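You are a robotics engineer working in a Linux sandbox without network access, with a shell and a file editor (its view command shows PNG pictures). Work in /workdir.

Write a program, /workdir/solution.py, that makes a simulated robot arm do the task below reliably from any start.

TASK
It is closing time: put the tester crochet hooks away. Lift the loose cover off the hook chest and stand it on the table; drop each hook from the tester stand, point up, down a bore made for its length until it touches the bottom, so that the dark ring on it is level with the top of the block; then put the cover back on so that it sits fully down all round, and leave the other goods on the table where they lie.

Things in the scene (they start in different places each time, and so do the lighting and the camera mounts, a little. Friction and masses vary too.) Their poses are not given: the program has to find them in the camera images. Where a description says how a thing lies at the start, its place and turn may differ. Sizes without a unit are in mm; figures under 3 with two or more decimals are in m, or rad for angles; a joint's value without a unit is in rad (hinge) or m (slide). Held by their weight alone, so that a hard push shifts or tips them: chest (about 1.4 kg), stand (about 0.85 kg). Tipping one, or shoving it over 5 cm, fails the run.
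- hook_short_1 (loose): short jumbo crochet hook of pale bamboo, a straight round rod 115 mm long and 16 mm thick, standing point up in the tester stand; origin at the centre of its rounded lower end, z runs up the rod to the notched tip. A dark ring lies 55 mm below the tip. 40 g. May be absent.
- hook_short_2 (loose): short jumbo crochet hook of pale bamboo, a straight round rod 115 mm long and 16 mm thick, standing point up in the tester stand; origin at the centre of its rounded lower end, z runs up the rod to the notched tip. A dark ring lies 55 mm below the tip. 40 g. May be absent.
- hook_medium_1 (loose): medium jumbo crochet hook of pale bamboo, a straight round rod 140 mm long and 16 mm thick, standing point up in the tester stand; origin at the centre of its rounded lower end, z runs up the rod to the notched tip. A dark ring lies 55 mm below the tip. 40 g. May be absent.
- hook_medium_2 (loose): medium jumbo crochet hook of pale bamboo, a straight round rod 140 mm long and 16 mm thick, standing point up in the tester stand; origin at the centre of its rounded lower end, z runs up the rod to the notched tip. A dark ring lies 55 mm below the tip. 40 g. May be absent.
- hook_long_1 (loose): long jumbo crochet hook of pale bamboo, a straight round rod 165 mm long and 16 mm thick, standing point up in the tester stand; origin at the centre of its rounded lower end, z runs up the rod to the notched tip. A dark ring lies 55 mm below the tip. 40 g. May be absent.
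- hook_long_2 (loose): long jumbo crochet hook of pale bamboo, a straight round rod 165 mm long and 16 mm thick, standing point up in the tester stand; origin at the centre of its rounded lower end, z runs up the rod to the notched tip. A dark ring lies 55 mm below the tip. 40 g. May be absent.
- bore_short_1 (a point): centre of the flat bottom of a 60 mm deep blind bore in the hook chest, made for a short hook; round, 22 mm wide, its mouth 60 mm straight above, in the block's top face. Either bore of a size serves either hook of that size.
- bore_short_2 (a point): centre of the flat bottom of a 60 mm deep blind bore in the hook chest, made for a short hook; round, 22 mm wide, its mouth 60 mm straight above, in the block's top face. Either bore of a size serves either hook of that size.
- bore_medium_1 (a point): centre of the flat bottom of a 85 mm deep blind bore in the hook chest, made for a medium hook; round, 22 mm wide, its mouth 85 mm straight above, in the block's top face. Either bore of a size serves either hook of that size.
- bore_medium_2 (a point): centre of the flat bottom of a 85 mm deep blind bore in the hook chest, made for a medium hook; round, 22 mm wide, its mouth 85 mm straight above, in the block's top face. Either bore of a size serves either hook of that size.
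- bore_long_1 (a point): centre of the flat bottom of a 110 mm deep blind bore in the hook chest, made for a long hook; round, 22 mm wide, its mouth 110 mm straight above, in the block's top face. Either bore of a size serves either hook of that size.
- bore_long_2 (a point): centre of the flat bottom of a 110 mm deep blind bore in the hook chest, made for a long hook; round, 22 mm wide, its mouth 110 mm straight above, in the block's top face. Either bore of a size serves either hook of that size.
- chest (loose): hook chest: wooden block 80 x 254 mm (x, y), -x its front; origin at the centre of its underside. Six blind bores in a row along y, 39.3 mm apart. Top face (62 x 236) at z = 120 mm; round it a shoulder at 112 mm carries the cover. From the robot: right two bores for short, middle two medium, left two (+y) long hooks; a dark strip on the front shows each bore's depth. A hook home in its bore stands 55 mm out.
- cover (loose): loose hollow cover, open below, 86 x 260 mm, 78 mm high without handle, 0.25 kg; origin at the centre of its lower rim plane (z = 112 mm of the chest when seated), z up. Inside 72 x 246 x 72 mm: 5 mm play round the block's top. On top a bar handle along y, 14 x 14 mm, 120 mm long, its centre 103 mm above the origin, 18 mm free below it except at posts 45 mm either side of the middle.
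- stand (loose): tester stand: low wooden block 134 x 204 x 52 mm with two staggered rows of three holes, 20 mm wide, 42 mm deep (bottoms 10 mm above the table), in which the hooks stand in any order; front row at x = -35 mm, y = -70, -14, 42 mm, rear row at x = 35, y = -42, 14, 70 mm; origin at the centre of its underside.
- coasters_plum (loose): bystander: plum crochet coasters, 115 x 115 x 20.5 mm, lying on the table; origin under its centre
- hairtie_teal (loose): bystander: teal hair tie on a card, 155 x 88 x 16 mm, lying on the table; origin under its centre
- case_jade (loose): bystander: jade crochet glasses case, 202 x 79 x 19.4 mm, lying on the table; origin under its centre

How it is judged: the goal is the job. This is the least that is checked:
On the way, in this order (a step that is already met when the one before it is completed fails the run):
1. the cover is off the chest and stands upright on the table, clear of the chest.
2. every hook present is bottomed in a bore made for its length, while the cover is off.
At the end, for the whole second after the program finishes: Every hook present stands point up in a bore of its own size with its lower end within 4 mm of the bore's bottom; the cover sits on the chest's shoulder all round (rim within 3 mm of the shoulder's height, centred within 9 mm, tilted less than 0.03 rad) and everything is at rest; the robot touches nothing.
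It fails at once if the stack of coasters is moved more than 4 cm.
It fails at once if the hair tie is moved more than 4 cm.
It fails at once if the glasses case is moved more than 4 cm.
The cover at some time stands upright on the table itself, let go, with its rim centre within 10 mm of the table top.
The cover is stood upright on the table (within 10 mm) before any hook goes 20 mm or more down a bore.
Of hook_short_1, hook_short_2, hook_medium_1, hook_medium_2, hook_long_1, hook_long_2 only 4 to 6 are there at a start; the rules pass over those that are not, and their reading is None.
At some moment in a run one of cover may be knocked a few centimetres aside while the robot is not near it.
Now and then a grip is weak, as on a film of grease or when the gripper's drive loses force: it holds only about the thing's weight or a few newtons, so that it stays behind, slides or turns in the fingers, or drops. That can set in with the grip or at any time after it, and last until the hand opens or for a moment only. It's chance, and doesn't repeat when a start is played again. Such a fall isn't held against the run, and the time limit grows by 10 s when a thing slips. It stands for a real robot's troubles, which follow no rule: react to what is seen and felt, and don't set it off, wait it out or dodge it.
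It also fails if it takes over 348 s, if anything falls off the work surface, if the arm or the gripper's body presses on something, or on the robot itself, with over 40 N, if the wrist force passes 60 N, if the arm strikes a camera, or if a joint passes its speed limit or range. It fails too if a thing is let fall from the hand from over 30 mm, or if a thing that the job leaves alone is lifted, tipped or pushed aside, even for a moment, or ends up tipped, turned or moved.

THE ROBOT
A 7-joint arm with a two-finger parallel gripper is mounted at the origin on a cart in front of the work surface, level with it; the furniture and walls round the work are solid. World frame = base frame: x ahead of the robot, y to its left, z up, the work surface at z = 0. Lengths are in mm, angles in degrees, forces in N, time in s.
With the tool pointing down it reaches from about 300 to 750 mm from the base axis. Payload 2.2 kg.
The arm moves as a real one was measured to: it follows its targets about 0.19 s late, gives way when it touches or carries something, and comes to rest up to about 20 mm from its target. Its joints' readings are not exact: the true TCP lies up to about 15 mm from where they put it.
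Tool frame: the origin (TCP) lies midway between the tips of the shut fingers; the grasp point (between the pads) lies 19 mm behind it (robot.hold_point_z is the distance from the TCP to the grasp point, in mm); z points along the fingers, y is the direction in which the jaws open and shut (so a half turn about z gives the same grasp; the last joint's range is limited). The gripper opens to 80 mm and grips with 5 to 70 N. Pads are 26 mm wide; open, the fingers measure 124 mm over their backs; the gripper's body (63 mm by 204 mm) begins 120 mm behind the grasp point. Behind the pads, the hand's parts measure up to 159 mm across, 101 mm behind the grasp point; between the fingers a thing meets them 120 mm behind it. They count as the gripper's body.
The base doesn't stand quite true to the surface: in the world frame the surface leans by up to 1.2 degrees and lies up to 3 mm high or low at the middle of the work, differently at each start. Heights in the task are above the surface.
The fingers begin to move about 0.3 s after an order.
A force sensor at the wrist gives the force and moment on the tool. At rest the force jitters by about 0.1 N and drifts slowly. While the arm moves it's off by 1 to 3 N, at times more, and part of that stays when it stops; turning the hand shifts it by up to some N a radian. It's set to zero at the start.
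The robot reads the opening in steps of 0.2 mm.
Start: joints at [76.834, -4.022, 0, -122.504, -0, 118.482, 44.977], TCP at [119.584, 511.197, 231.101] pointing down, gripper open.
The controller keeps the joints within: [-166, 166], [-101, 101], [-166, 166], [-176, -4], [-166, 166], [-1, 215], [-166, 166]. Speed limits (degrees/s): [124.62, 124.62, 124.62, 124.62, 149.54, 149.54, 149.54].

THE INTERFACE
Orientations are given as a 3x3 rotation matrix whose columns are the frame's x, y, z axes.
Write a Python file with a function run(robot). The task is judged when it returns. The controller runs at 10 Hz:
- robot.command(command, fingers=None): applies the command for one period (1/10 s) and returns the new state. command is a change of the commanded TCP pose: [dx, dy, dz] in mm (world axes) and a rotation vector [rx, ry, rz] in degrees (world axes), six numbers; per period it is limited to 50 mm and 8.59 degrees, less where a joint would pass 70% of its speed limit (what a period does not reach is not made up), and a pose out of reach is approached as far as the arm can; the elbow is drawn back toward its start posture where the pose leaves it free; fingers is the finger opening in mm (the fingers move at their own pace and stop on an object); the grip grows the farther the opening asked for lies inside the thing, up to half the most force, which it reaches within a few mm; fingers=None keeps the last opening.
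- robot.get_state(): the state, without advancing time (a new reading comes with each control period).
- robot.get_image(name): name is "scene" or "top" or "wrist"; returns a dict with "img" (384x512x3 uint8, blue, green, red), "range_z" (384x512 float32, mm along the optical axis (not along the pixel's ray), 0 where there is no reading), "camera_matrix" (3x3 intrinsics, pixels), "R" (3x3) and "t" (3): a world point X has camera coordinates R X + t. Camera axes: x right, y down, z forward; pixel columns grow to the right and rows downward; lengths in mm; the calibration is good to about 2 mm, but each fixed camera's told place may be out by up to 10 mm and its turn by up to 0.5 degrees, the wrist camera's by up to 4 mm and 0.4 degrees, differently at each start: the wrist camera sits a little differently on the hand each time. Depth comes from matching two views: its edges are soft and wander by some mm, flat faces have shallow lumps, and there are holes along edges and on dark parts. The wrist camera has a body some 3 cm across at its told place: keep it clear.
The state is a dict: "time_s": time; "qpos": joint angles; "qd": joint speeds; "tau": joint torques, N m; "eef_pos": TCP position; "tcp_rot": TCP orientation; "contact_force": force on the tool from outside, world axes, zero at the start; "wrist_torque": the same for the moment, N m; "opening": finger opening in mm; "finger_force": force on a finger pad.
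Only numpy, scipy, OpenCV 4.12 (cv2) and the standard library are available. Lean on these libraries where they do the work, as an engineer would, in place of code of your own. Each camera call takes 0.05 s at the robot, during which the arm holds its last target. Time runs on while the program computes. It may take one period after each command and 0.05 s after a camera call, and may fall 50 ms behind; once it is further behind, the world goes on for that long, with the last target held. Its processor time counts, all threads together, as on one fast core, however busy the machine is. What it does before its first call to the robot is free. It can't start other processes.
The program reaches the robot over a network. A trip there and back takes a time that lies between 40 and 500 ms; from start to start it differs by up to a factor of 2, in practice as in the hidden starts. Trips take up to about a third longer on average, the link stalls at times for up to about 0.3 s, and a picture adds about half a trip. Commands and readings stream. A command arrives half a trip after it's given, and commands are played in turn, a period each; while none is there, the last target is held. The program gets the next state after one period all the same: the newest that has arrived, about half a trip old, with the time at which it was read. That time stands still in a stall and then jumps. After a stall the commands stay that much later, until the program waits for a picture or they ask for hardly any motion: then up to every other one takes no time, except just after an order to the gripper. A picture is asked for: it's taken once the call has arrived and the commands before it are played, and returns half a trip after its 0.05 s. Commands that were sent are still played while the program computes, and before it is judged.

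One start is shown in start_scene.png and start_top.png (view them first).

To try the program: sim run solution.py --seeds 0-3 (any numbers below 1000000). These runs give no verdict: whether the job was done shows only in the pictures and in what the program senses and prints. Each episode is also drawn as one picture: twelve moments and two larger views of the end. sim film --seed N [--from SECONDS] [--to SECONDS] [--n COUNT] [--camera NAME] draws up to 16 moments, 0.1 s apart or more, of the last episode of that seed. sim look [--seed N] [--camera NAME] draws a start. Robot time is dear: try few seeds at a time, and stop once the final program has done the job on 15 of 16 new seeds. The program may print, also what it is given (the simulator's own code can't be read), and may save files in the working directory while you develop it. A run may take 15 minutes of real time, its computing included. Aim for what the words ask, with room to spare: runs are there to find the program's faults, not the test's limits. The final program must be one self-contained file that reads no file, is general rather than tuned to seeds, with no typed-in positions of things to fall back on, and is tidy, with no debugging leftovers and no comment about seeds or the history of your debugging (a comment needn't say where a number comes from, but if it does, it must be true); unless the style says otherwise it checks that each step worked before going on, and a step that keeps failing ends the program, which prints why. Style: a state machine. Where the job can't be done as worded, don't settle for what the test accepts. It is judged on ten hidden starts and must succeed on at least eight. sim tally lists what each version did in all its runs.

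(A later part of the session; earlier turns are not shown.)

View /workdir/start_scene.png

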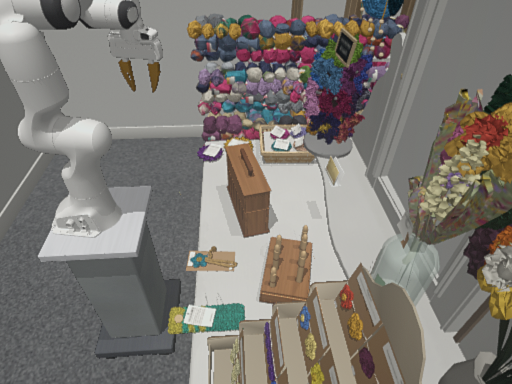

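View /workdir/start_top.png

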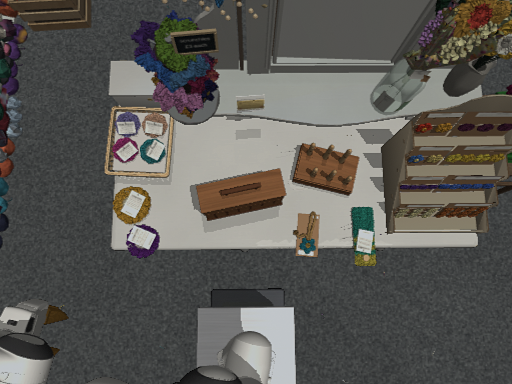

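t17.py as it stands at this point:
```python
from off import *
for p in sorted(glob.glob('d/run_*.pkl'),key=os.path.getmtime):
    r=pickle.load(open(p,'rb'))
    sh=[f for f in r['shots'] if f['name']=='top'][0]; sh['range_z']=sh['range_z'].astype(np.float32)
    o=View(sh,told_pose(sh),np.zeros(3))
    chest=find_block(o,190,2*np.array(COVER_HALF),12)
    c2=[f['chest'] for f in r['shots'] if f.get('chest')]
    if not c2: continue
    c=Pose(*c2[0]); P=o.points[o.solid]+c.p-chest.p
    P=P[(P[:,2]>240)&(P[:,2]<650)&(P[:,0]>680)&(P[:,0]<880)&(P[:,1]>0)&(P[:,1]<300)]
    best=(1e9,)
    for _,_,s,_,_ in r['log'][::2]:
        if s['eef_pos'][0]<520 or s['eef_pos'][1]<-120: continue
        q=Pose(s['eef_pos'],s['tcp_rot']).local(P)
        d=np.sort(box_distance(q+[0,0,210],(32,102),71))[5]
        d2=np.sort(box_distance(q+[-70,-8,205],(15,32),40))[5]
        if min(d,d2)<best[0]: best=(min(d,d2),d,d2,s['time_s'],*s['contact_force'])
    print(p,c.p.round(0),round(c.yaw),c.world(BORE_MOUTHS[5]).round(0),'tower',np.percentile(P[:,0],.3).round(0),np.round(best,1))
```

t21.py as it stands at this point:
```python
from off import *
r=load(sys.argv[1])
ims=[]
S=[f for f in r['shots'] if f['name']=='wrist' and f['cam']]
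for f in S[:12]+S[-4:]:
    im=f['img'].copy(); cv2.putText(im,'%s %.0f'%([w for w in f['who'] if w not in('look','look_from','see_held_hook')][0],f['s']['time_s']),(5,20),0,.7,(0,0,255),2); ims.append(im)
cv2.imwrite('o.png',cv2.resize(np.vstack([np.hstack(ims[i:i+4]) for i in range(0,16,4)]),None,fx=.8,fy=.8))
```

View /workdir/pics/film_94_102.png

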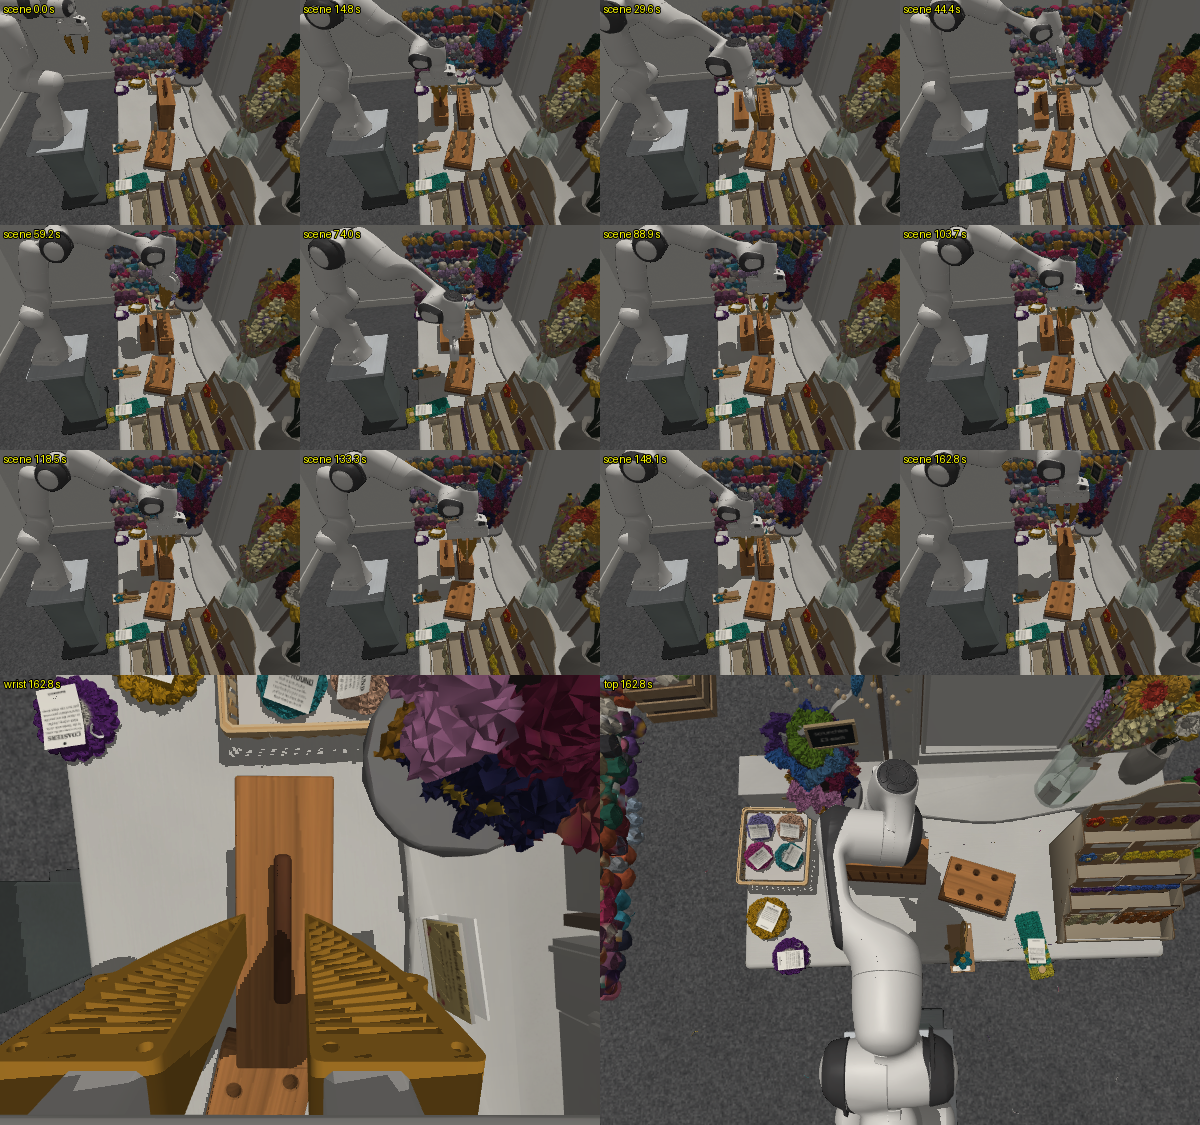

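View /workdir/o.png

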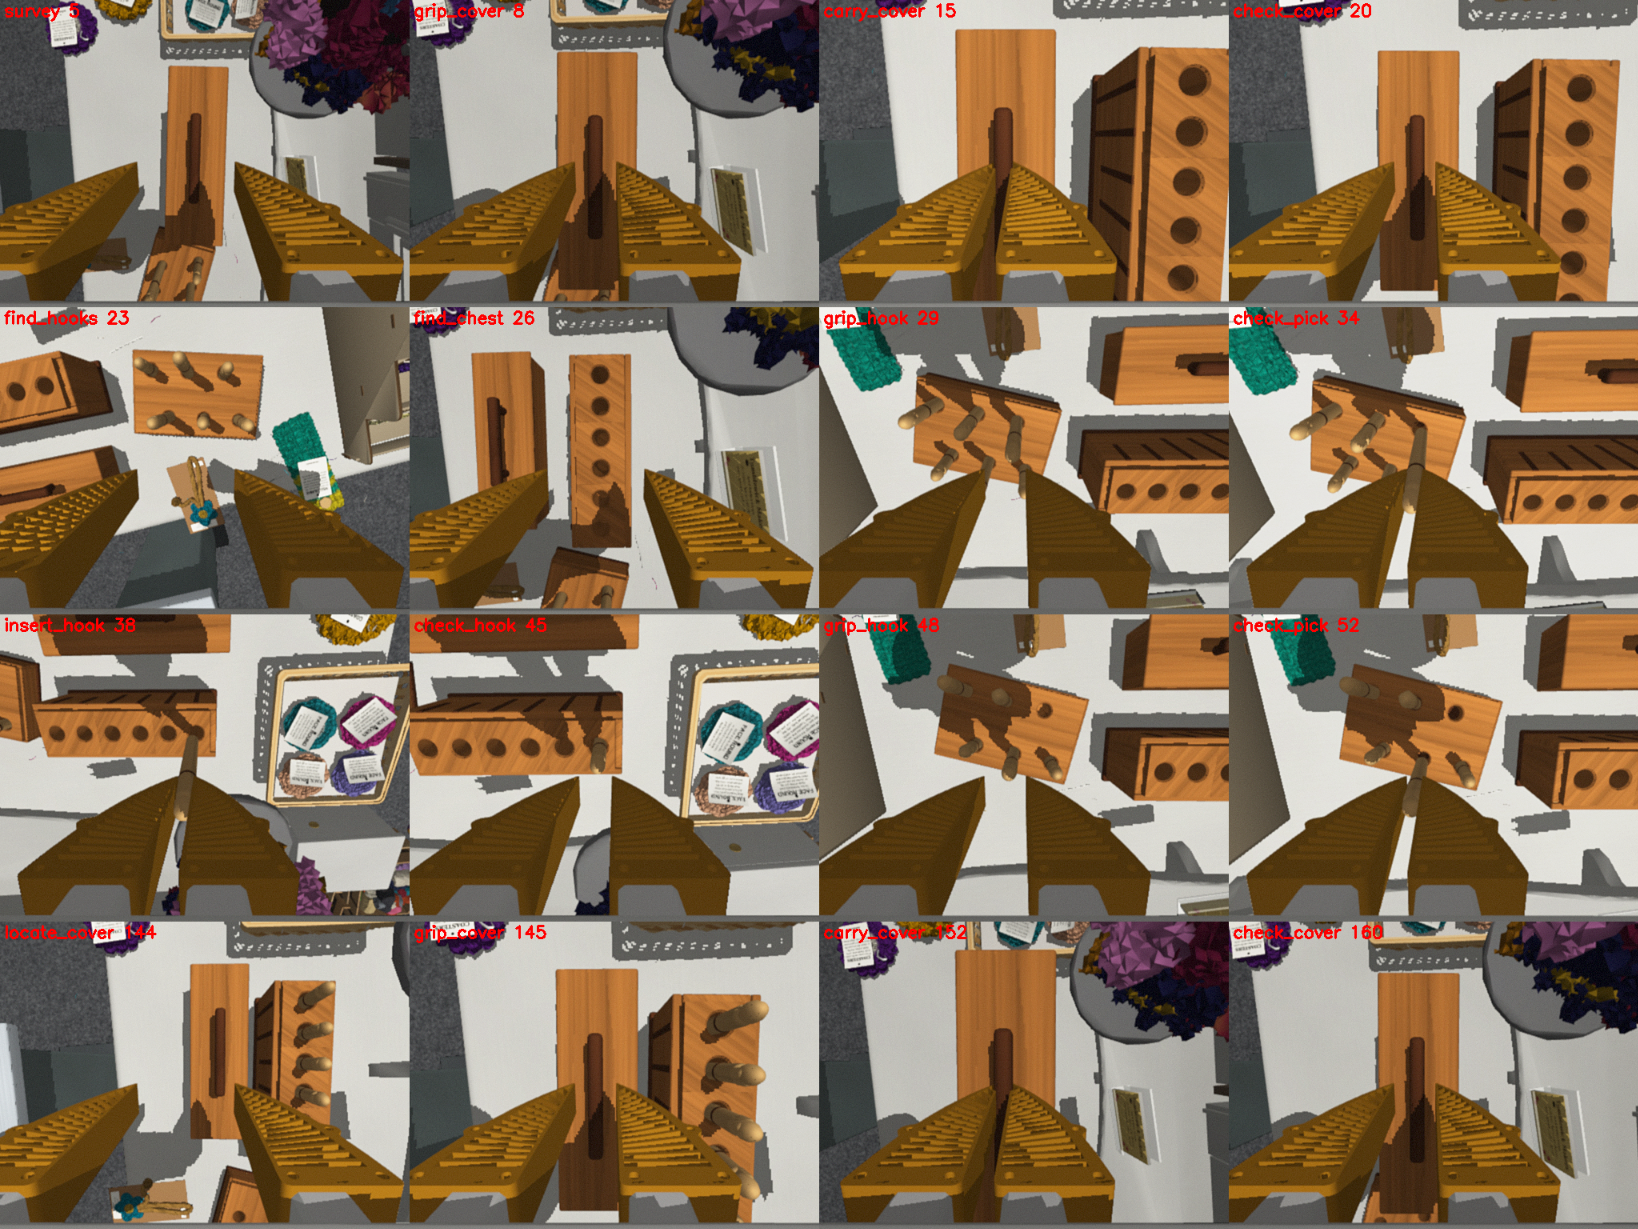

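```bash
cd /workdir && sim run dev.py --seeds 213,235 && python3 t17.py | tail -5
```

```text
seed 213: ran (118.52 s, 1.55 s of it while the program computed)
  peaks (forces smoothed over 0.04 s; joint_speed as a share of its limit): {'wrist_N': 5.68, 'joint_speed': 0.7}
  printed:
    [ 42.1 s] 165 mm hook is in bore 6, 55.1 mm out
    [ 61.6 s] 165 mm hook is in bore 5, 54.6 mm out
    [ 73.5 s] grip_hook: no firm grip on the hook
    [ 84.5 s] grip_hook: no firm grip on the hook
    [ 95.4 s] grip_hook: no firm grip on the hook
    [106.2 s] grip_hook: no firm grip on the hook
    [117.0 s] grip_hook: no firm grip on the hook
    [117.0 s] stopped: grip_hook keeps failing (no firm grip on the hook)
    d/run_23527951.pkl
    grips 3 weak (t, delay, N) []
seed 235: ran (125.32 s, 1.97 s of it while the program computed)
  peaks (forces smoothed over 0.04 s; joint_speed as a share of its limit): {'wrist_N': 5.81, 'joint_speed': 0.42}
  printed:
    [ 43.5 s] 165 mm hook is in bore 6, 54.9 mm out
    [ 64.0 s] 140 mm hook is in bore 4, 54.8 mm out
    [ 82.4 s] 140 mm hook is in bore 3, 54.6 mm out
    [ 98.8 s] 115 mm hook is in bore 2, 54.5 mm out
    [122.2 s] done: 4 hooks put away; the cover's rim is within 0.0 mm of the shoulder's height, 1.9 mm off centre
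    d/run_23543108.pkl
    grips 6 weak (t, delay, N) []
seed 213 drawn, picture: /workdir/pics/film_96_213.png
seed 235 drawn, picture: /workdir/pics/film_96_235.png
2 run
d/run_23244622.pkl [653.  -9.   5.] 2 [645.  93. 122.] tower 719.0 [45.  45.  63.9 69.8 -0.9  0.  -0.6]
d/run_23339413.pkl [651.  16.   1.] -6 [659. 115. 121.] tower 722.0 [28.  30.  28.  87.7  0.1 -0.4  0.6]
d/run_23345376.pkl [617.  23.   2.] -13 [637. 120. 120.] tower 724.0 [49.6 51.5 49.6 78.5  0.2 -0.2  0.1]
d/run_23527951.pkl [637.  70.   1.] -4 [642. 169. 120.] tower 717.0 [39.9 39.9 48.3  8.7 -0.9 -0.5  0. ]
d/run_23543108.pkl [626.  73.   7.] -12 [645. 170. 127.] tower 723.0 [30.5 53.4 30.5 82.  -0.2  0.9  1. ]
```

```bash
cd /workdir && cat t2.py; python3 t2.py 60 76 23527951 | cut -c1-220; python3 t21.py 23527951
```

View /workdir/o.png

```text
from off import *
r=load(sys.argv[3] if len(sys.argv)>3 else None)
for p,R,s,tr,fg in r['log']:
    if float(sys.argv[1])<=s['time_s']<=float(sys.argv[2]):print('%.1f'%s['time_s'],p.round(1),(s['eef_pos']-p).round(1),turn_between(R,s['tcp_rot']).round(1),s['contact_force'].round(1),round(s['opening'],1),round(s['finger_force'],1),tr[:3].round(1))
60.0 [640.9 138.4 139.5] [0.  0.  0.2] [ 0.  -0.  -0.1] [ 0.3 -3.6  0.7] 13.1 35.0 [ 0.  -0.2  0.2]
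60.1 [640.9 138.4 139.5] [0.  0.1 0.2] [ 0.  -0.  -0.1] [ 0.1 -3.9  1.2] 13.1 35.0 [ 0.  -0.2  0.2]
60.2 [640.9 138.4 139.5] [0.  0.2 0.1] [-0.  -0.  -0.1] [-0.1 -3.8  1.2] 13.1 35.0 [ 0.  -0.2  0.2]
60.3 [640.9 138.4 139.5] [-0.   0.1  0.1] [-0.  -0.  -0.1] [ 0.5 -3.7  0.8] 13.4 25.5 [ 0.  -0.2  0.2]
60.4 [640.9 138.4 139.5] [-0.   0.2  0.1] [-0.  -0.  -0.1] [ 1.9 -3.3 -0.2] 20.2 0.0 [ 0.  -0.2  0.2]
60.5 [640.9 138.4 139.5] [0.  0.2 0.2] [-0. -0. -0.] [ 2.  -3.3 -0.2] 26.0 0.0 [ 0.  -0.2  0.2]
60.6 [640.9 138.4 144.5] [ 0.   0.1 -4.9] [-0. -0. -0.] [ 2.1 -3.3 -0.2] 27.0 0.0 [ 0.  -0.2  0.2]
60.7 [640.9 138.4 154.5] [  0.    0.1 -14.8] [-0. -0. -0.] [ 1.8 -3.5 -0.5] 27.0 0.0 [ 0.  -0.2  0.2]
60.8 [640.9 138.4 168.1] [  0.8   0.1 -26.8] [-0.  -0.2 -0. ] [ 1.9 -3.4 -0.8] 27.0 0.0 [ 0.  -0.2  0.2]
60.9 [640.9 138.4 181.7] [  1.9  -0.  -34.9] [ 0.  -0.3 -0. ] [ 1.5 -3.  -1.2] 27.0 0.0 [ 0.  -0.2  0.2]
61.0 [640.9 138.4 195.3] [  2.6  -0.1 -39.5] [-0.  -0.3 -0. ] [ 0.9 -3.3 -0.7] 27.0 0.0 [ 0.  -0.2  0.2]
61.1 [640.9 138.4 203.9] [  3.2  -0.1 -33.2] [ 0.  -0.4 -0. ] [ 2.6 -3.5 -0.1] 27.0 0.0 [ 0.  -0.2  0.2]
61.2 [640.9 138.4 207.5] [  3.4   0.1 -21.5] [ 0.1 -0.4 -0. ] [ 1.5 -3.9 -0.5] 27.0 0.0 [ 0.  -0.2  0.2]
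61.3 [640.9 138.4 207.5] [ 3.2  0.2 -7.5] [ 0.1 -0.5  0. ] [ 2.6 -2.6  0.9] 27.0 0.0 [ 0.  -0.2  0.2]
61.4 [640.9 138.4 207.5] [2.8 0.1 1.4] [ 0.1 -0.6  0. ] [ 2.4 -2.9  1.1] 27.0 0.0 [ 0.  -0.2  0.2]
61.5 [640.9 138.4 207.5] [2.2 0.2 5.9] [ 0.1 -0.7  0.1] [ 1.7 -3.4  0.3] 27.0 0.0 [ 0.  -0.2  0.2]
61.6 [640.9 138.4 207.5] [1.8 0.2 6.1] [ 0.1 -0.7  0.1] [ 2.  -3.2 -0.5] 27.0 0.0 [ 0.  -0.2  0.2]
62.1 [640.6 135.4 208.2] [1.5 3.  2.6] [ 0.  -0.4  0.2] [ 2.2 -3.6 -0.5] 27.0 0.0 [ 0.  -0.2  0.2]
62.2 [639.8 127.5 208.8] [ 2.3 10.7  1.7] [-0.  -0.2  0.4] [ 1.8 -3.2 -0.2] 27.0 0.0 [ 0.  -0.2  0.2]
62.3 [638.5 114.6 209.5] [ 3.8 22.4  1. ] [-0.1  0.1  0.7] [ 2.1 -2.7  0.7] 27.0 0.0 [ 0.  -0.2  0.2]
62.4 [636.6  96.8 210.1] [ 5.7 37.4  0.1] [-0.1  0.4  1.2] [ 2.2 -2.   0. ] 27.7 0.0 [ 0.  -0.2  0.2]
62.5 [634.3  73.9 210.8] [ 8.1 52.  -0.2] [0.  0.7 1.7] [ 1.9 -1.8  0.3] 33.0 0.0 [ 0.  -0.2  0.2]
62.6 [631.7  49.1 210.8] [10.2 63.6  0.4] [0.  0.9 2.1] [ 2.8 -1.  -0.1] 33.8 0.0 [ 0.  -0.2  0.2]
62.7 [629.2  24.2 210.8] [11.7 68.9  1.1] [0.  1.  2.3] [ 1.2 -1.6 -0.3] 34.0 0.0 [ 0.  -0.2  0.2]
62.8 [626.6  -0.7 210.8] [12.7 71.5  1.7] [0.1 1.1 2.4] [ 1.1 -3.8 -0.1] 34.0 0.0 [ 0.  -0.2  0.2]
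62.9 [624.1 -25.5 210.8] [12.5 67.7  2.1] [0.1 1.1 2.3] [ 1.3 -3.1 -0. ] 34.0 0.0 [ 0.  -0.2  0.2]
63.0 [621.5 -50.4 210.8] [11.9 69.8  2.3] [0.1 1.3 2.3] [ 2.1 -4.  -1.4] 34.0 0.0 [ 0.  -0.2  0.2]
63.1 [619.  -75.3 210.8] [12.  80.2  2.4] [0.1 1.5 2.6] [ 1.2 -4.7  0.2] 34.0 0.0 [ 0.  -0.2  0.2]
63.2 [ 616.4 -100.2  210.8] [13.3 98.4  2.4] [0.2 1.9 3. ] [ 1.6 -3.6  0.4] 34.0 0.0 [ 0.  -0.2  0.2]
63.3 [ 613.9 -125.   210.8] [ 15.1 120.5   2.1] [0.5 2.2 3.6] [ 1.6 -3.5 -0.3] 34.0 0.0 [ 0.  -0.2  0.2]
63.4 [ 611.3 -149.9  210.8] [ 16.6 143.    2. ] [0.6 2.6 4.3] [ 1.5 -3.3 -0.4] 34.0 0.0 [ 0.  -0.2  0.2]
63.5 [ 608.8 -174.8  210.8] [ 17.2 162.5   1.7] [0.9 3.  4.7] [ 2.1 -2.4 -0.5] 34.0 0.0 [ 0.  -0.2  0.2]
63.6 [ 606.2 -199.6  210.8] [ 17.4 179.7   1.3] [0.7 3.4 5.2] [ 2.7 -2.5 -0.6] 34.0 0.0 [ 0.  -0.2  0.2]
63.7 [ 603.7 -224.5  210.8] [ 17.3 194.2   0.4] [0.4 3.9 5.6] [ 2.  -2.1  0. ] 34.0 0.0 [ 0.  -0.2  0.2]
63.8 [ 601.1 -249.4  210.8] [ 17.1 205.5  -1.4] [-0.2  4.4  6. ] [ 2.3 -3.3  0.6] 34.0 0.0 [ 0.  -0.2  0.2]
63.9 [ 598.8 -271.8  209.6] [ 16.5 209.8  -2.2] [-0.9  4.9  6.3] [ 2.  -1.6  0. ] 34.0 0.0 [ 0.  -0.2  0.2]
64.0 [ 597.  -289.2  204.4] [ 14.7 198.6   1.2] [-1.6  5.   5.9] [ 2.1 -3.3  0.1] 34.0 0.0 [ 0.  -0.2  0.2]
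64.1 [ 595.7 -301.6  199.3] [ 13.7 187.5   5.3] [-1.9  4.9  5.4] [ 0.9 -4.2 -1. ] 34.0 0.0 [ 0.  -0.2  0.2]
64.2 [ 595.  -309.1  194.2] [ 11.8 167.8   6.8] [-1.7  4.5  4.7] [ 1.3 -4.3  0.5] 34.0 0.0 [ 0.  -0.2  0.2]
64.3 [ 594.7 -311.6  189. ] [ 11.5 157.2   7. ] [-1.1  4.1  4.5] [ 1.6 -3.7  0.2] 34.0 0.0 [ 0.  -0.2  0.2]
64.4 [ 594.7 -311.6  185.1] [ 11.9 149.9   6.3] [-0.3  3.7  4.6] [ 2.1 -3.8  0. ] 34.0 0.0 [ 0.  -0.2  0.2]
64.5 [ 594.7 -311.6  185.1] [ 12.9 143.1   1.5] [0.2 3.4 4.7] [ 1.4 -4.1 -0. ] 34.0 0.0 [ 0.  -0.2  0.2]
64.6 [ 594.7 -311.6  185.1] [ 13.7 140.8  -3. ] [0.4 3.2 4.9] [ 1.5 -3.6 -0.4] 34.0 0.0 [ 0.  -0.2  0.2]
64.7 [ 594.7 -311.6  185.1] [ 14.5 142.   -5.6] [0.7 3.1 5.1] [ 1.9 -3.2 -0.3] 34.0 0.0 [ 0.  -0.2  0.2]
64.8 [ 594.7 -311.6  185.1] [ 15.3 143.9  -6.4] [0.7 3.1 5.3] [ 2.  -3.1  0.1] 34.0 0.0 [ 0.  -0.2  0.2]
64.9 [ 594.7 -311.6  185.1] [ 16.  145.3  -6.2] [0.7 3.  5.5] [ 1.9 -3.2 -0.1] 34.0 0.0 [ 0.  -0.2  0.2]
65.0 [ 594.7 -311.6  185.1] [ 16.2 145.8  -6.1] [0.7 3.  5.5] [ 1.7 -3.3 -0.1] 34.0 0.0 [ 0.  -0.2  0.2]
65.1 [ 594.7 -311.6  185.1] [ 16.2 145.8  -6.2] [0.7 3.  5.5] [ 2.  -3.6 -0.6] 34.0 0.0 [ -3.2 -20.    1.4]
65.2 [ 594.7 -311.6  185.1] [ 16.2 145.3  -6.2] [0.7 3.  5.5] [ 1.8 -2.6  0.1] 34.0 0.0 [ -6.4 -20.    2.7]
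65.3 [ 594.7 -311.6  185.1] [ 16.2 139.9  -5.7] [0.4 2.8 5.2] [ 2.1 -2.2 -0.2] 34.0 0.0 [ -9.7 -20.    3.9]
65.4 [ 594.7 -311.6  185.1] [ 15.7 129.9  -4. ] [0.2 2.3 4.3] [ 1.4 -3.4 -0.3] 34.0 0.0 [ -9.7 -20.    3.9]
65.5 [ 594.7 -311.6  185.1] [ 15.  123.2  -2.4] [0.2 1.6 3.5] [ 1.9 -4.4  0.1] 34.0 0.0 [ -9.7 -20.    3.9]
65.6 [ 594.7 -311.6  185.1] [ 12.5 120.9  -2.6] [0.3 1.4 3.2] [ 1.5 -3.2  0.1] 34.0 0.0 [ -9.7 -20.    3.9]
65.7 [ 594.7 -311.6  185.1] [ 11.1 121.6  -3.1] [0.4 1.5 3.1] [ 1.1 -3.4 -0.3] 34.0 0.0 [ -9.7 -20.    3.9]
65.8 [ 594.7 -311.6  185.1] [ 11.1 123.   -3. ] [0.4 1.5 3.1] [ 1.2 -3.  -0.2] 34.0 0.0 [ -9.7 -20.    3.9]
65.9 [ 594.7 -311.6  185.1] [ 11.4 124.   -2.8] [0.5 1.5 3.1] [ 1.1 -3.3 -0.1] 34.0 0.0 [ -9.7 -20.    3.9]
66.0 [ 594.7 -311.6  185.1] [ 11.6 124.4  -2.6] [0.5 1.4 3.1] [ 1.5 -3.3 -0.4] 34.0 0.0 [ -9.7 -20.    3.9]
66.1 [ 594.7 -311.6  185.1] [ 11.6 124.4  -2.6] [0.5 1.4 3.1] [ 1.5 -3.3 -0.4] 34.0 0.0 [-12.  -20.    4.4]
66.2 [ 594.7 -311.6  185.1] [ 11.5 124.2  -2.6] [0.5 1.4 3.1] [ 1.7 -3.3 -0.4] 34.0 0.0 [-14.3 -20.    4.9]
66.2 [ 594.7 -311.6  185.1] [ 11.  124.5  -2.5] [0.5 1.4 3.1] [ 1.2 -3.5 -0.1] 34.0 0.0 [-16.6 -20.    5.4]
66.4 [ 594.7 -311.6  185.1] [  8.1 125.1  -2. ] [0.6 1.5 2.8] [ 1.7 -3.1 -0.2] 34.0 0.0 [-18.8 -20.    5.9]
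66.5 [ 594.7 -311.6  185.1] [  5.1 125.   -1.2] [0.5 1.5 2.7] [ 1.4 -3.3 -0.2] 34.0 0.0 [-18.8 -20.    5.9]
66.6 [ 594.7 -311.6  185.1] [  2.3 124.7  -0.4] [0.4 1.3 2.6] [ 1.5 -2.9  0.4] 34.0 0.0 [-18.8 -20.    5.9]
66.7 [ 594.7 -311.6  185.1] [ -0.1 124.2  -0.4] [0.2 1.3 2.5] [ 1.3 -3.9 -0.1] 34.0 0.0 [-18.8 -20.    5.9]
66.8 [ 594.7 -311.6  185.1] [ -1.1 124.3  -0.9] [0.2 1.3 2.4] [ 1.8 -3.3 -0.3] 34.0 0.0 [-18.8 -20.    5.9]
66.9 [ 594.7 -311.6  185.1] [ -1.1 125.2  -1.1] [0.2 1.3 2.5] [ 1.7 -3.1 -0.2] 34.0 0.0 [-18.8 -20.    5.9]
67.0 [ 594.  -310.6  183.6] [ -0.2 125.1   0.6] [0.1 1.3 2.6] [ 1.5 -3.3 -0.3] 34.0 0.0 [-18.6 -20.    6.2]
67.2 [ 592.7 -308.6  180.7] [  1.2 123.2   3.7] [-0.   1.3  2.6] [ 1.5 -3.2 -0.2] 34.0 0.0 [-18.6 -20.    6.2]
67.3 [ 590.6 -305.7  176.2] [  3.3 120.1   8.2] [-0.3  1.4  2.6] [ 1.8 -3.4 -0.1] 34.0 0.0 [-18.6 -20.    6.2]
67.4 [ 588.9 -303.1  171.2] [  5.2 117.6  13.2] [-0.5  1.4  2.5] [ 1.4 -3.6  0. ] 34.0 0.0 [-18.6 -20.    6.2]
67.5 [ 587.9 -301.5  165. ] [  5.9 116.8  18.4] [-0.7  1.3  2.5] [ 1.8 -3.6 -0.1] 34.0 0.0 [-18.6 -20.    6.2]
67.6 [ 587.6 -301.   157.7] [  4.9 117.8  23.2] [-0.7  1.2  2.5] [ 1.9 -3.6 -0.3] 34.0 0.0 [-18.6 -20.    6.2]
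67.7 [ 587.8 -301.   149.7] [  2.5 120.3  26.7] [-0.6  1.2  2.6] [ 1.  -3.  -0.8] 34.0 0.0 [-18.6 -20.    6.2]
67.8 [ 588.  -301.1  141.8] [  2.  123.1  31. ] [-0.6  0.6  2.5] [ 2.1 -2.4 -0.6] 34.0 0.0 [-18.6 -20.    6.2]
67.9 [ 588.3 -301.1  133.8] [  1.6 124.2  34.3] [-0.6 -0.1  2.2] [ 1.5 -3.2  0.4] 34.0 0.0 [-18.6 -20.    6.2]
68.0 [ 588.5 -301.2  125.8] [  0.1 123.8  35.1] [-0.6 -0.3  1.9] [ 1.3 -4.1 -0.8] 34.0 0.0 [-18.6 -20.    6.2]
68.1 [ 588.6 -301.2  120.2] [ -0.8 123.2  33.1] [-0.6 -0.3  1.7] [ 1.2 -3.5 -0.7] 34.0 0.0 [-18.6 -20.    6.2]
68.2 [ 588.7 -301.2  117.3] [ -0.9 123.1  28.7] [-0.7 -0.3  1.6] [ 1.2 -3.   0.2] 34.0 0.0 [-18.6 -20.    6.2]
68.3 [ 588.7 -301.2  117. ] [ -1.3 123.5  21.2] [-0.8 -0.1  1.6] [ 1.2 -3.5 -0.2] 34.0 0.0 [-18.6 -20.    6.2]
68.4 [ 588.7 -301.2  117. ] [ -3.1 124.5  12.9] [-0.6  0.5  1.7] [ 0.9 -3.6 -0.8] 34.0 0.0 [-18.6 -20.    6.2]
68.5 [ 588.7 -301.2  117. ] [ -5.  125.5   5.8] [-0.4  1.   1.8] [ 2.  -3.3 -0.3] 34.0 0.0 [-18.6 -20.    6.2]
68.6 [ 588.7 -301.2  117. ] [ -5.5 126.    1.8] [-0.3  1.2  1.8] [ 1.4 -3.6 -0.7] 34.0 0.0 [-18.6 -20.    6.2]
68.7 [ 588.7 -301.2  117. ] [ -5.7 126.2  -0.4] [-0.2  1.2  1.8] [ 1.4 -3.4 -0.6] 34.0 0.0 [-18.6 -20.    6.2]
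68.8 [ 588.7 -301.2  117. ] [ -5.8 126.1  -1.1] [-0.2  1.2  1.8] [ 1.5 -3.7 -0.7] 34.0 0.0 [-18.6 -20.    6.2]
68.9 [ 588.7 -301.2  117. ] [ -5.8 126.   -1.3] [-0.2  1.3  1.8] [ 1.4 -3.3 -0.6] 34.0 0.0 [-18.6 -20.    6.2]
69.0 [ 588.7 -301.2  117. ] [ -5.9 125.6  -1.4] [-0.2  1.3  1.8] [ 1.3 -3.7 -0.4] 34.0 0.0 [-17.4 -20.    6.4]
69.1 [ 588.7 -301.2  117. ] [ -6.  125.2  -1.5] [-0.3  1.3  1.7] [ 1.3 -3.7 -0. ] 34.0 0.0 [-16.2 -20.    6.7]
69.2 [ 588.7 -301.2  117. ] [ -6.  124.9  -1.5] [-0.3  1.3  1.7] [ 1.6 -3.6 -0.1] 34.0 0.0 [-15. -20.   7.]
69.3 [ 588.7 -301.2  117. ] [ -5.9 124.8  -1.6] [-0.3  1.3  1.7] [ 1.4 -3.5 -0.1] 34.0 0.0 [-13.8 -20.    7.3]
69.4 [ 588.7 -301.2  117. ] [ -5.1 124.7  -1.4] [-0.4  1.2  1.7] [ 1.1 -3.6  0.1] 34.0 0.0 [-12.6 -20.    7.6]
69.5 [ 588.7 -301.2  117. ] [ -3.9 124.6  -0.8] [-0.4  1.2  1.7] [ 1.3 -3.4 -0. ] 34.0 0.0 [-12.6 -20.    7.6]
69.6 [ 588.7 -301.2  117. ] [ -2.4 124.6  -0.2] [-0.4  1.1  1.7] [ 1.1 -3.4  0.2] 34.0 0.0 [-12.6 -20.    7.6]
69.7 [ 588.7 -301.2  117. ] [ -1.2 124.7   0.3] [-0.4  1.   1.6] [ 1.6 -3.7 -0.2] 34.0 0.0 [-12.6 -20.    7.6]
69.8 [ 588.7 -301.2  117. ] [ -0.7 124.7   0.4] [-0.3  0.9  1.6] [ 1.8 -3.7 -0.3] 34.0 0.0 [-12.6 -20.    7.6]
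69.9 [ 588.7 -301.2  117. ] [ -0.6 124.6   0.3] [-0.3  0.9  1.6] [ 1.6 -3.4 -0.3] 34.0 0.0 [-12.6 -20.    7.6]
70.0 [ 588.7 -301.2  117. ] [ -0.6 124.5   0.2] [-0.3  0.9  1.6] [ 1.6 -3.6 -0.5] 34.0 0.0 [-12.5 -20.    7.6]
70.1 [ 588.7 -301.2  117. ] [ -0.6 124.5   0.1] [-0.3  0.9  1.6] [ 1.4 -3.6 -0.2] 34.0 0.0 [-12.4 -20.    7.5]
70.2 [ 588.7 -301.2  117. ] [ -0.6 124.5   0.1] [-0.3  0.9  1.6] [ 1.5 -3.5 -0.3] 34.0 0.0 [-12.3 -20.    7.5]
70.3 [ 588.7 -301.2  117. ] [ -0.5 124.5   0.2] [-0.3  0.9  1.6] [ 1.7 -3.8 -0.3] 34.0 0.0 [-12.2 -20.    7.5]
70.4 [ 588.7 -301.2  117. ] [ -0.3 124.6   0.2] [-0.2  0.9  1.6] [ 1.7 -3.5 -0.3] 34.0 0.0 [-12.1 -20.    7.4]
70.5 [ 588.7 -301.2  117. ] [ -0.1 124.6   0.2] [-0.2  0.9  1.6] [ 1.6 -3.6 -0.3] 34.0 0.0 [-12.  -20.    7.4]
70.6 [ 588.7 -301.2  117. ] [  0.2 124.6   0.2] [-0.1  0.9  1.6] [ 1.4 -3.6 -0.5] 34.0 0.0 [-12.  -20.    7.4]
70.7 [ 588.7 -301.2  117. ] [  0.3 124.7   0.2] [-0.1  0.8  1.6] [ 1.3 -3.6 -0.4] 34.0 0.0 [-12.  -20.    7.3]
70.8 [ 588.7 -301.2  117. ] [  0.5 124.8   0.1] [-0.   0.8  1.6] [ 1.4 -3.6 -0.5] 34.0 0.0 [-12.1 -20.    7.3]
70.9 [ 588.7 -301.2  117. ] [  0.7 124.8   0.1] [0.  0.8 1.6] [ 1.3 -3.5 -0.3] 34.0 0.0 [-12.2 -20.    7.3]
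71.0 [ 588.7 -301.2  117. ] [  0.7 124.9  -0. ] [0.1 0.8 1.6] [ 1.4 -3.2 -0.4] 34.0 0.0 [-12.2 -20.    7.3]
71.1 [ 588.7 -301.2  117. ] [  0.7 125.   -0.1] [0.1 0.8 1.6] [ 1.5 -3.6 -0.5] 34.0 0.0 [-12.2 -20.    7.3]
71.2 [ 588.7 -301.2  117. ] [  0.7 125.   -0.1] [0.1 0.8 1.6] [ 1.5 -3.5 -0.6] 34.0 0.0 [-12.2 -20.    7.3]
71.3 [ 588.7 -301.2  117. ] [  0.8 125.   -0.1] [0.1 0.8 1.6] [ 1.5 -3.6 -0.7] 29.2 0.0 [-12.2 -20.    7.3]
71.4 [ 588.7 -301.2  117. ] [  0.7 125.1  -0.1] [0.1 0.8 1.6] [ 1.4 -3.6 -0.7] 19.9 0.0 [-12.2 -20.    7.3]
71.5 [ 588.7 -301.2  117. ] [  0.7 125.1  -0.1] [0.1 0.8 1.6] [ 1.3 -3.5 -0.6] 11.7 0.0 [-12.2 -20.    7.3]
71.6 [ 588.7 -301.2  117. ] [  0.7 125.   -0.1] [0.1 0.8 1.6] [ 1.6 -3.4 -0.6] 5.8 0.0 [-12.2 -20.    7.3]
71.7 [ 588.7 -301.2  117. ] [  0.7 125.   -0.1] [0.1 0.8 1.6] [ 1.5 -3.5 -0.5] 0.5 0.0 [-12.2 -20.    7.3]
71.8 [ 588.7 -301.2  117. ] [  0.7 125.   -0.1] [0.1 0.8 1.6] [ 1.5 -3.7 -0.5] 0.5 0.0 [-12.2 -20.    7.3]
71.9 [ 588.7 -301.2  117. ] [  0.7 125.   -0.1] [0.1 0.8 1.6] [ 1.5 -3.6 -0.5] 0.5 0.0 [-12.2 -20.    7.3]
72.0 [ 588.7 -301.2  117. ] [  0.7 125.   -0.1] [0.1 0.8 1.6] [ 1.6 -3.6 -0.5] 0.5 0.0 [-12.2 -20.    7.3]
72.1 [ 588.7 -301.2  117. ] [  0.7 125.   -0.1] [0.1 0.8 1.6] [ 1.5 -3.6 -0.6] 0.5 0.0 [-12.2 -20.    7.3]
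72.2 [ 588.7 -301.2  117. ] [  0.7 125.1  -0.1] [0.1 0.8 1.6] [ 1.4 -3.6 -0.7] 0.7 0.0 [-12.2 -20.    7.3]
72.3 [ 588.7 -301.2  117. ] [  0.7 125.1  -0.1] [0.1 0.8 1.6] [ 1.4 -3.4 -0.7] 8.3 0.0 [-12.2 -20.    7.3]
72.4 [ 588.7 -301.2  117. ] [  0.7 125.   -0.1] [0.1 0.8 1.6] [ 1.3 -3.5 -0.5] 17.7 0.0 [-12.2 -20.    7.3]
72.5 [ 588.7 -301.2  117. ] [  0.7 125.1  -0.1] [0.1 0.8 1.6] [ 1.4 -3.4 -0.5] 27.7 0.0 [-12.2 -20.    7.3]
72.6 [ 588.7 -301.2  117. ] [  0.7 125.   -0.1] [0.1 0.8 1.6] [ 1.4 -3.5 -0.6] 33.3 0.0 [-12.2 -20.    7.3]
72.7 [ 588.7 -301.2  119.4] [  0.7 125.1  -2.5] [0.1 0.8 1.6] [ 1.4 -3.4 -0.5] 34.0 0.0 [-12.2 -20.    7.3]
72.8 [ 588.7 -301.2  124.3] [  0.7 125.   -7.4] [0.1 0.8 1.6] [ 1.4 -3.4 -0.5] 34.0 0.0 [-12.2 -20.    7.3]
72.9 [ 588.7 -301.2  131.8] [  1.1 124.7 -14.5] [0.1 0.7 1.6] [ 1.3 -3.5 -0.6] 34.0 0.0 [-12.2 -20.    7.3]
73.0 [ 588.7 -301.2  142.2] [  2.5 124.2 -23.3] [0.  0.6 1.5] [ 1.  -3.3 -1.4] 34.0 0.0 [-12.2 -20.    7.3]
73.1 [ 588.7 -301.2  154.2] [  5.  124.6 -31.1] [-0.   0.2  1.6] [ 0.8 -2.8 -0.9] 34.0 0.0 [-12.2 -20.    7.3]
73.2 [ 588.7 -301.2  163.7] [  7.5 126.5 -32. ] [ 0.3 -0.3  1.6] [ 1.  -3.3 -1. ] 34.0 0.0 [-12.2 -20.    7.3]
73.3 [ 588.7 -301.2  170.9] [  9.3 127.8 -28.2] [ 0.8 -0.5  1.3] [ 1.9 -3.3 -1.2] 34.0 0.0 [-12.2 -20.    7.3]
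73.4 [ 588.7 -301.2  175.4] [ 10.4 127.4 -21. ] [ 1.2 -0.7  1.1] [ 1.6 -3.5  0.3] 34.0 0.0 [-12.2 -20.    7.3]
73.5 [ 588.7 -301.2  177. ] [ 10.8 126.7 -12.7] [ 1.2 -0.8  0.8] [ 2.1 -4.2 -0.3] 34.0 0.0 [-12.2 -20.    7.3]
73.8 [ 588.7 -301.2  180. ] [ 10.1 125.6  -4.9] [ 0.9 -0.8  0.8] [ 1.1 -3.3 -0. ] 34.0 0.0 [-12.2 -20.    7.3]
73.8 [ 588.7 -301.2  185.9] [  9.6 125.3  -9.9] [ 0.8 -0.7  0.9] [ 1.4 -3.3 -0.6] 34.0 0.0 [-12.2 -20.    7.3]
74.0 [ 588.7 -301.2  192.7] [  9.2 125.9 -15.1] [ 0.8 -0.7  1. ] [ 1.4 -3.9 -1. ] 34.0 0.0 [-12.2 -20.    7.3]
74.0 [ 588.7 -301.2  199.5] [  8.7 126.7 -18.3] [ 0.8 -0.7  1.1] [ 1.2 -3.5 -0.9] 34.0 0.0 [-12.2 -20.    7.3]
74.2 [ 588.7 -301.3  206.2] [  8.4 126.8 -19.3] [ 0.8 -0.7  1.1] [ 1.8 -3.  -0.8] 34.0 0.0 [-12.2 -20.    7.3]
74.2 [ 589.1 -302.   210. ] [  7.9 127.2 -20.5] [ 0.9 -0.7  1.1] [ 1.6 -3.1 -0.3] 34.0 0.0 [-12.2 -20.    7.3]
74.3 [ 589.9 -303.3  210.8] [  7.  127.9 -10.6] [ 0.9 -0.8  1.1] [ 0.9 -2.7  0.2] 34.0 0.0 [-12.2 -20.    7.3]
74.5 [ 591.  -305.2  210.8] [  6.  129.1  -4.6] [ 1.  -0.9  1.1] [ 1.3 -3.9  0.2] 34.0 0.0 [-12.2 -20.    7.3]
74.5 [ 592.2 -307.3  210.8] [  5.  129.9  -1.1] [ 1.1 -0.9  1.1] [ 1.4 -4.  -0.3] 34.0 0.0 [-12.2 -20.    7.3]
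74.7 [ 593.4 -309.3  210.8] [  4.1 131.    0. ] [ 1.2 -0.9  1.1] [ 1.3 -3.3 -0.5] 34.0 0.0 [-12.2 -20.    7.3]
74.8 [ 594.2 -310.7  209.1] [  3.4 131.7   2.4] [ 1.2 -0.9  1.1] [ 1.2 -3.7 -0.4] 34.0 0.0 [-12.2 -20.    7.3]
74.8 [ 594.6 -311.5  204. ] [  3.2 131.4   8.2] [ 1.2 -0.9  1.1] [ 1.  -3.5 -0.5] 34.0 0.0 [-12.2 -20.    7.3]
74.9 [ 594.7 -311.6  198.8] [  3.7 130.1  13.1] [ 1.1 -0.8  1. ] [ 1.5 -2.9 -0.1] 34.0 0.0 [-12.2 -20.    7.3]
75.0 [ 594.7 -311.6  193.7] [  3.8 128.9  15.6] [ 1.1 -0.6  1. ] [ 1.3 -3.   0.5] 34.0 0.0 [-12.2 -20.    7.3]
75.1 [ 594.7 -311.6  188.6] [  2.9 128.7  15.9] [ 1.2 -0.2  1. ] [ 1.2 -3.6 -0.1] 34.0 0.0 [-12.2 -20.    7.3]
75.2 [ 594.7 -311.6  185.1] [  1.8 129.   13.7] [1.3 0.3 1. ] [ 1.5 -3.7  0.5] 34.0 0.0 [-12.2 -20.    7.3]
75.3 [ 594.7 -311.6  185.1] [  0.9 129.3   8.7] [1.5 0.7 1. ] [ 1.  -3.7 -0.4] 34.0 0.0 [-12.2 -20.    7.3]
75.5 [ 594.7 -311.6  185.1] [  0.8 129.2   4.8] [1.5 0.9 1. ] [ 1.6 -4.  -0.7] 34.0 0.0 [-12.2 -20.    7.3]
75.5 [ 594.7 -311.6  185.1] [  1.  129.3   2.5] [1.5 1.  1. ] [ 1.2 -3.3 -0.3] 34.0 0.0 [-12.2 -20.    7.3]
75.7 [ 594.7 -311.6  185.1] [  1.2 129.5   1.6] [1.5 1.  1. ] [ 1.4 -3.2 -0.4] 34.0 0.0 [-12.2 -20.    7.3]
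75.7 [ 594.7 -311.6  185.1] [  1.2 129.4   1.2] [1.5 1.  1. ] [ 1.2 -3.5 -0.1] 34.0 0.0 [-12.2 -20.    7.3]
75.8 [ 594.7 -311.6  185.1] [  1.2 129.3   1. ] [1.5 1.  1. ] [ 1.4 -3.3 -0. ] 34.0 0.0 [-12.2 -20.    7.3]
75.9 [ 594.7 -311.6  185.1] [  1.2 129.2   0.8] [1.5 1.  1. ] [ 1.3 -3.3  0.1] 34.0 0.0 [-12.4 -20.    7.1]
```

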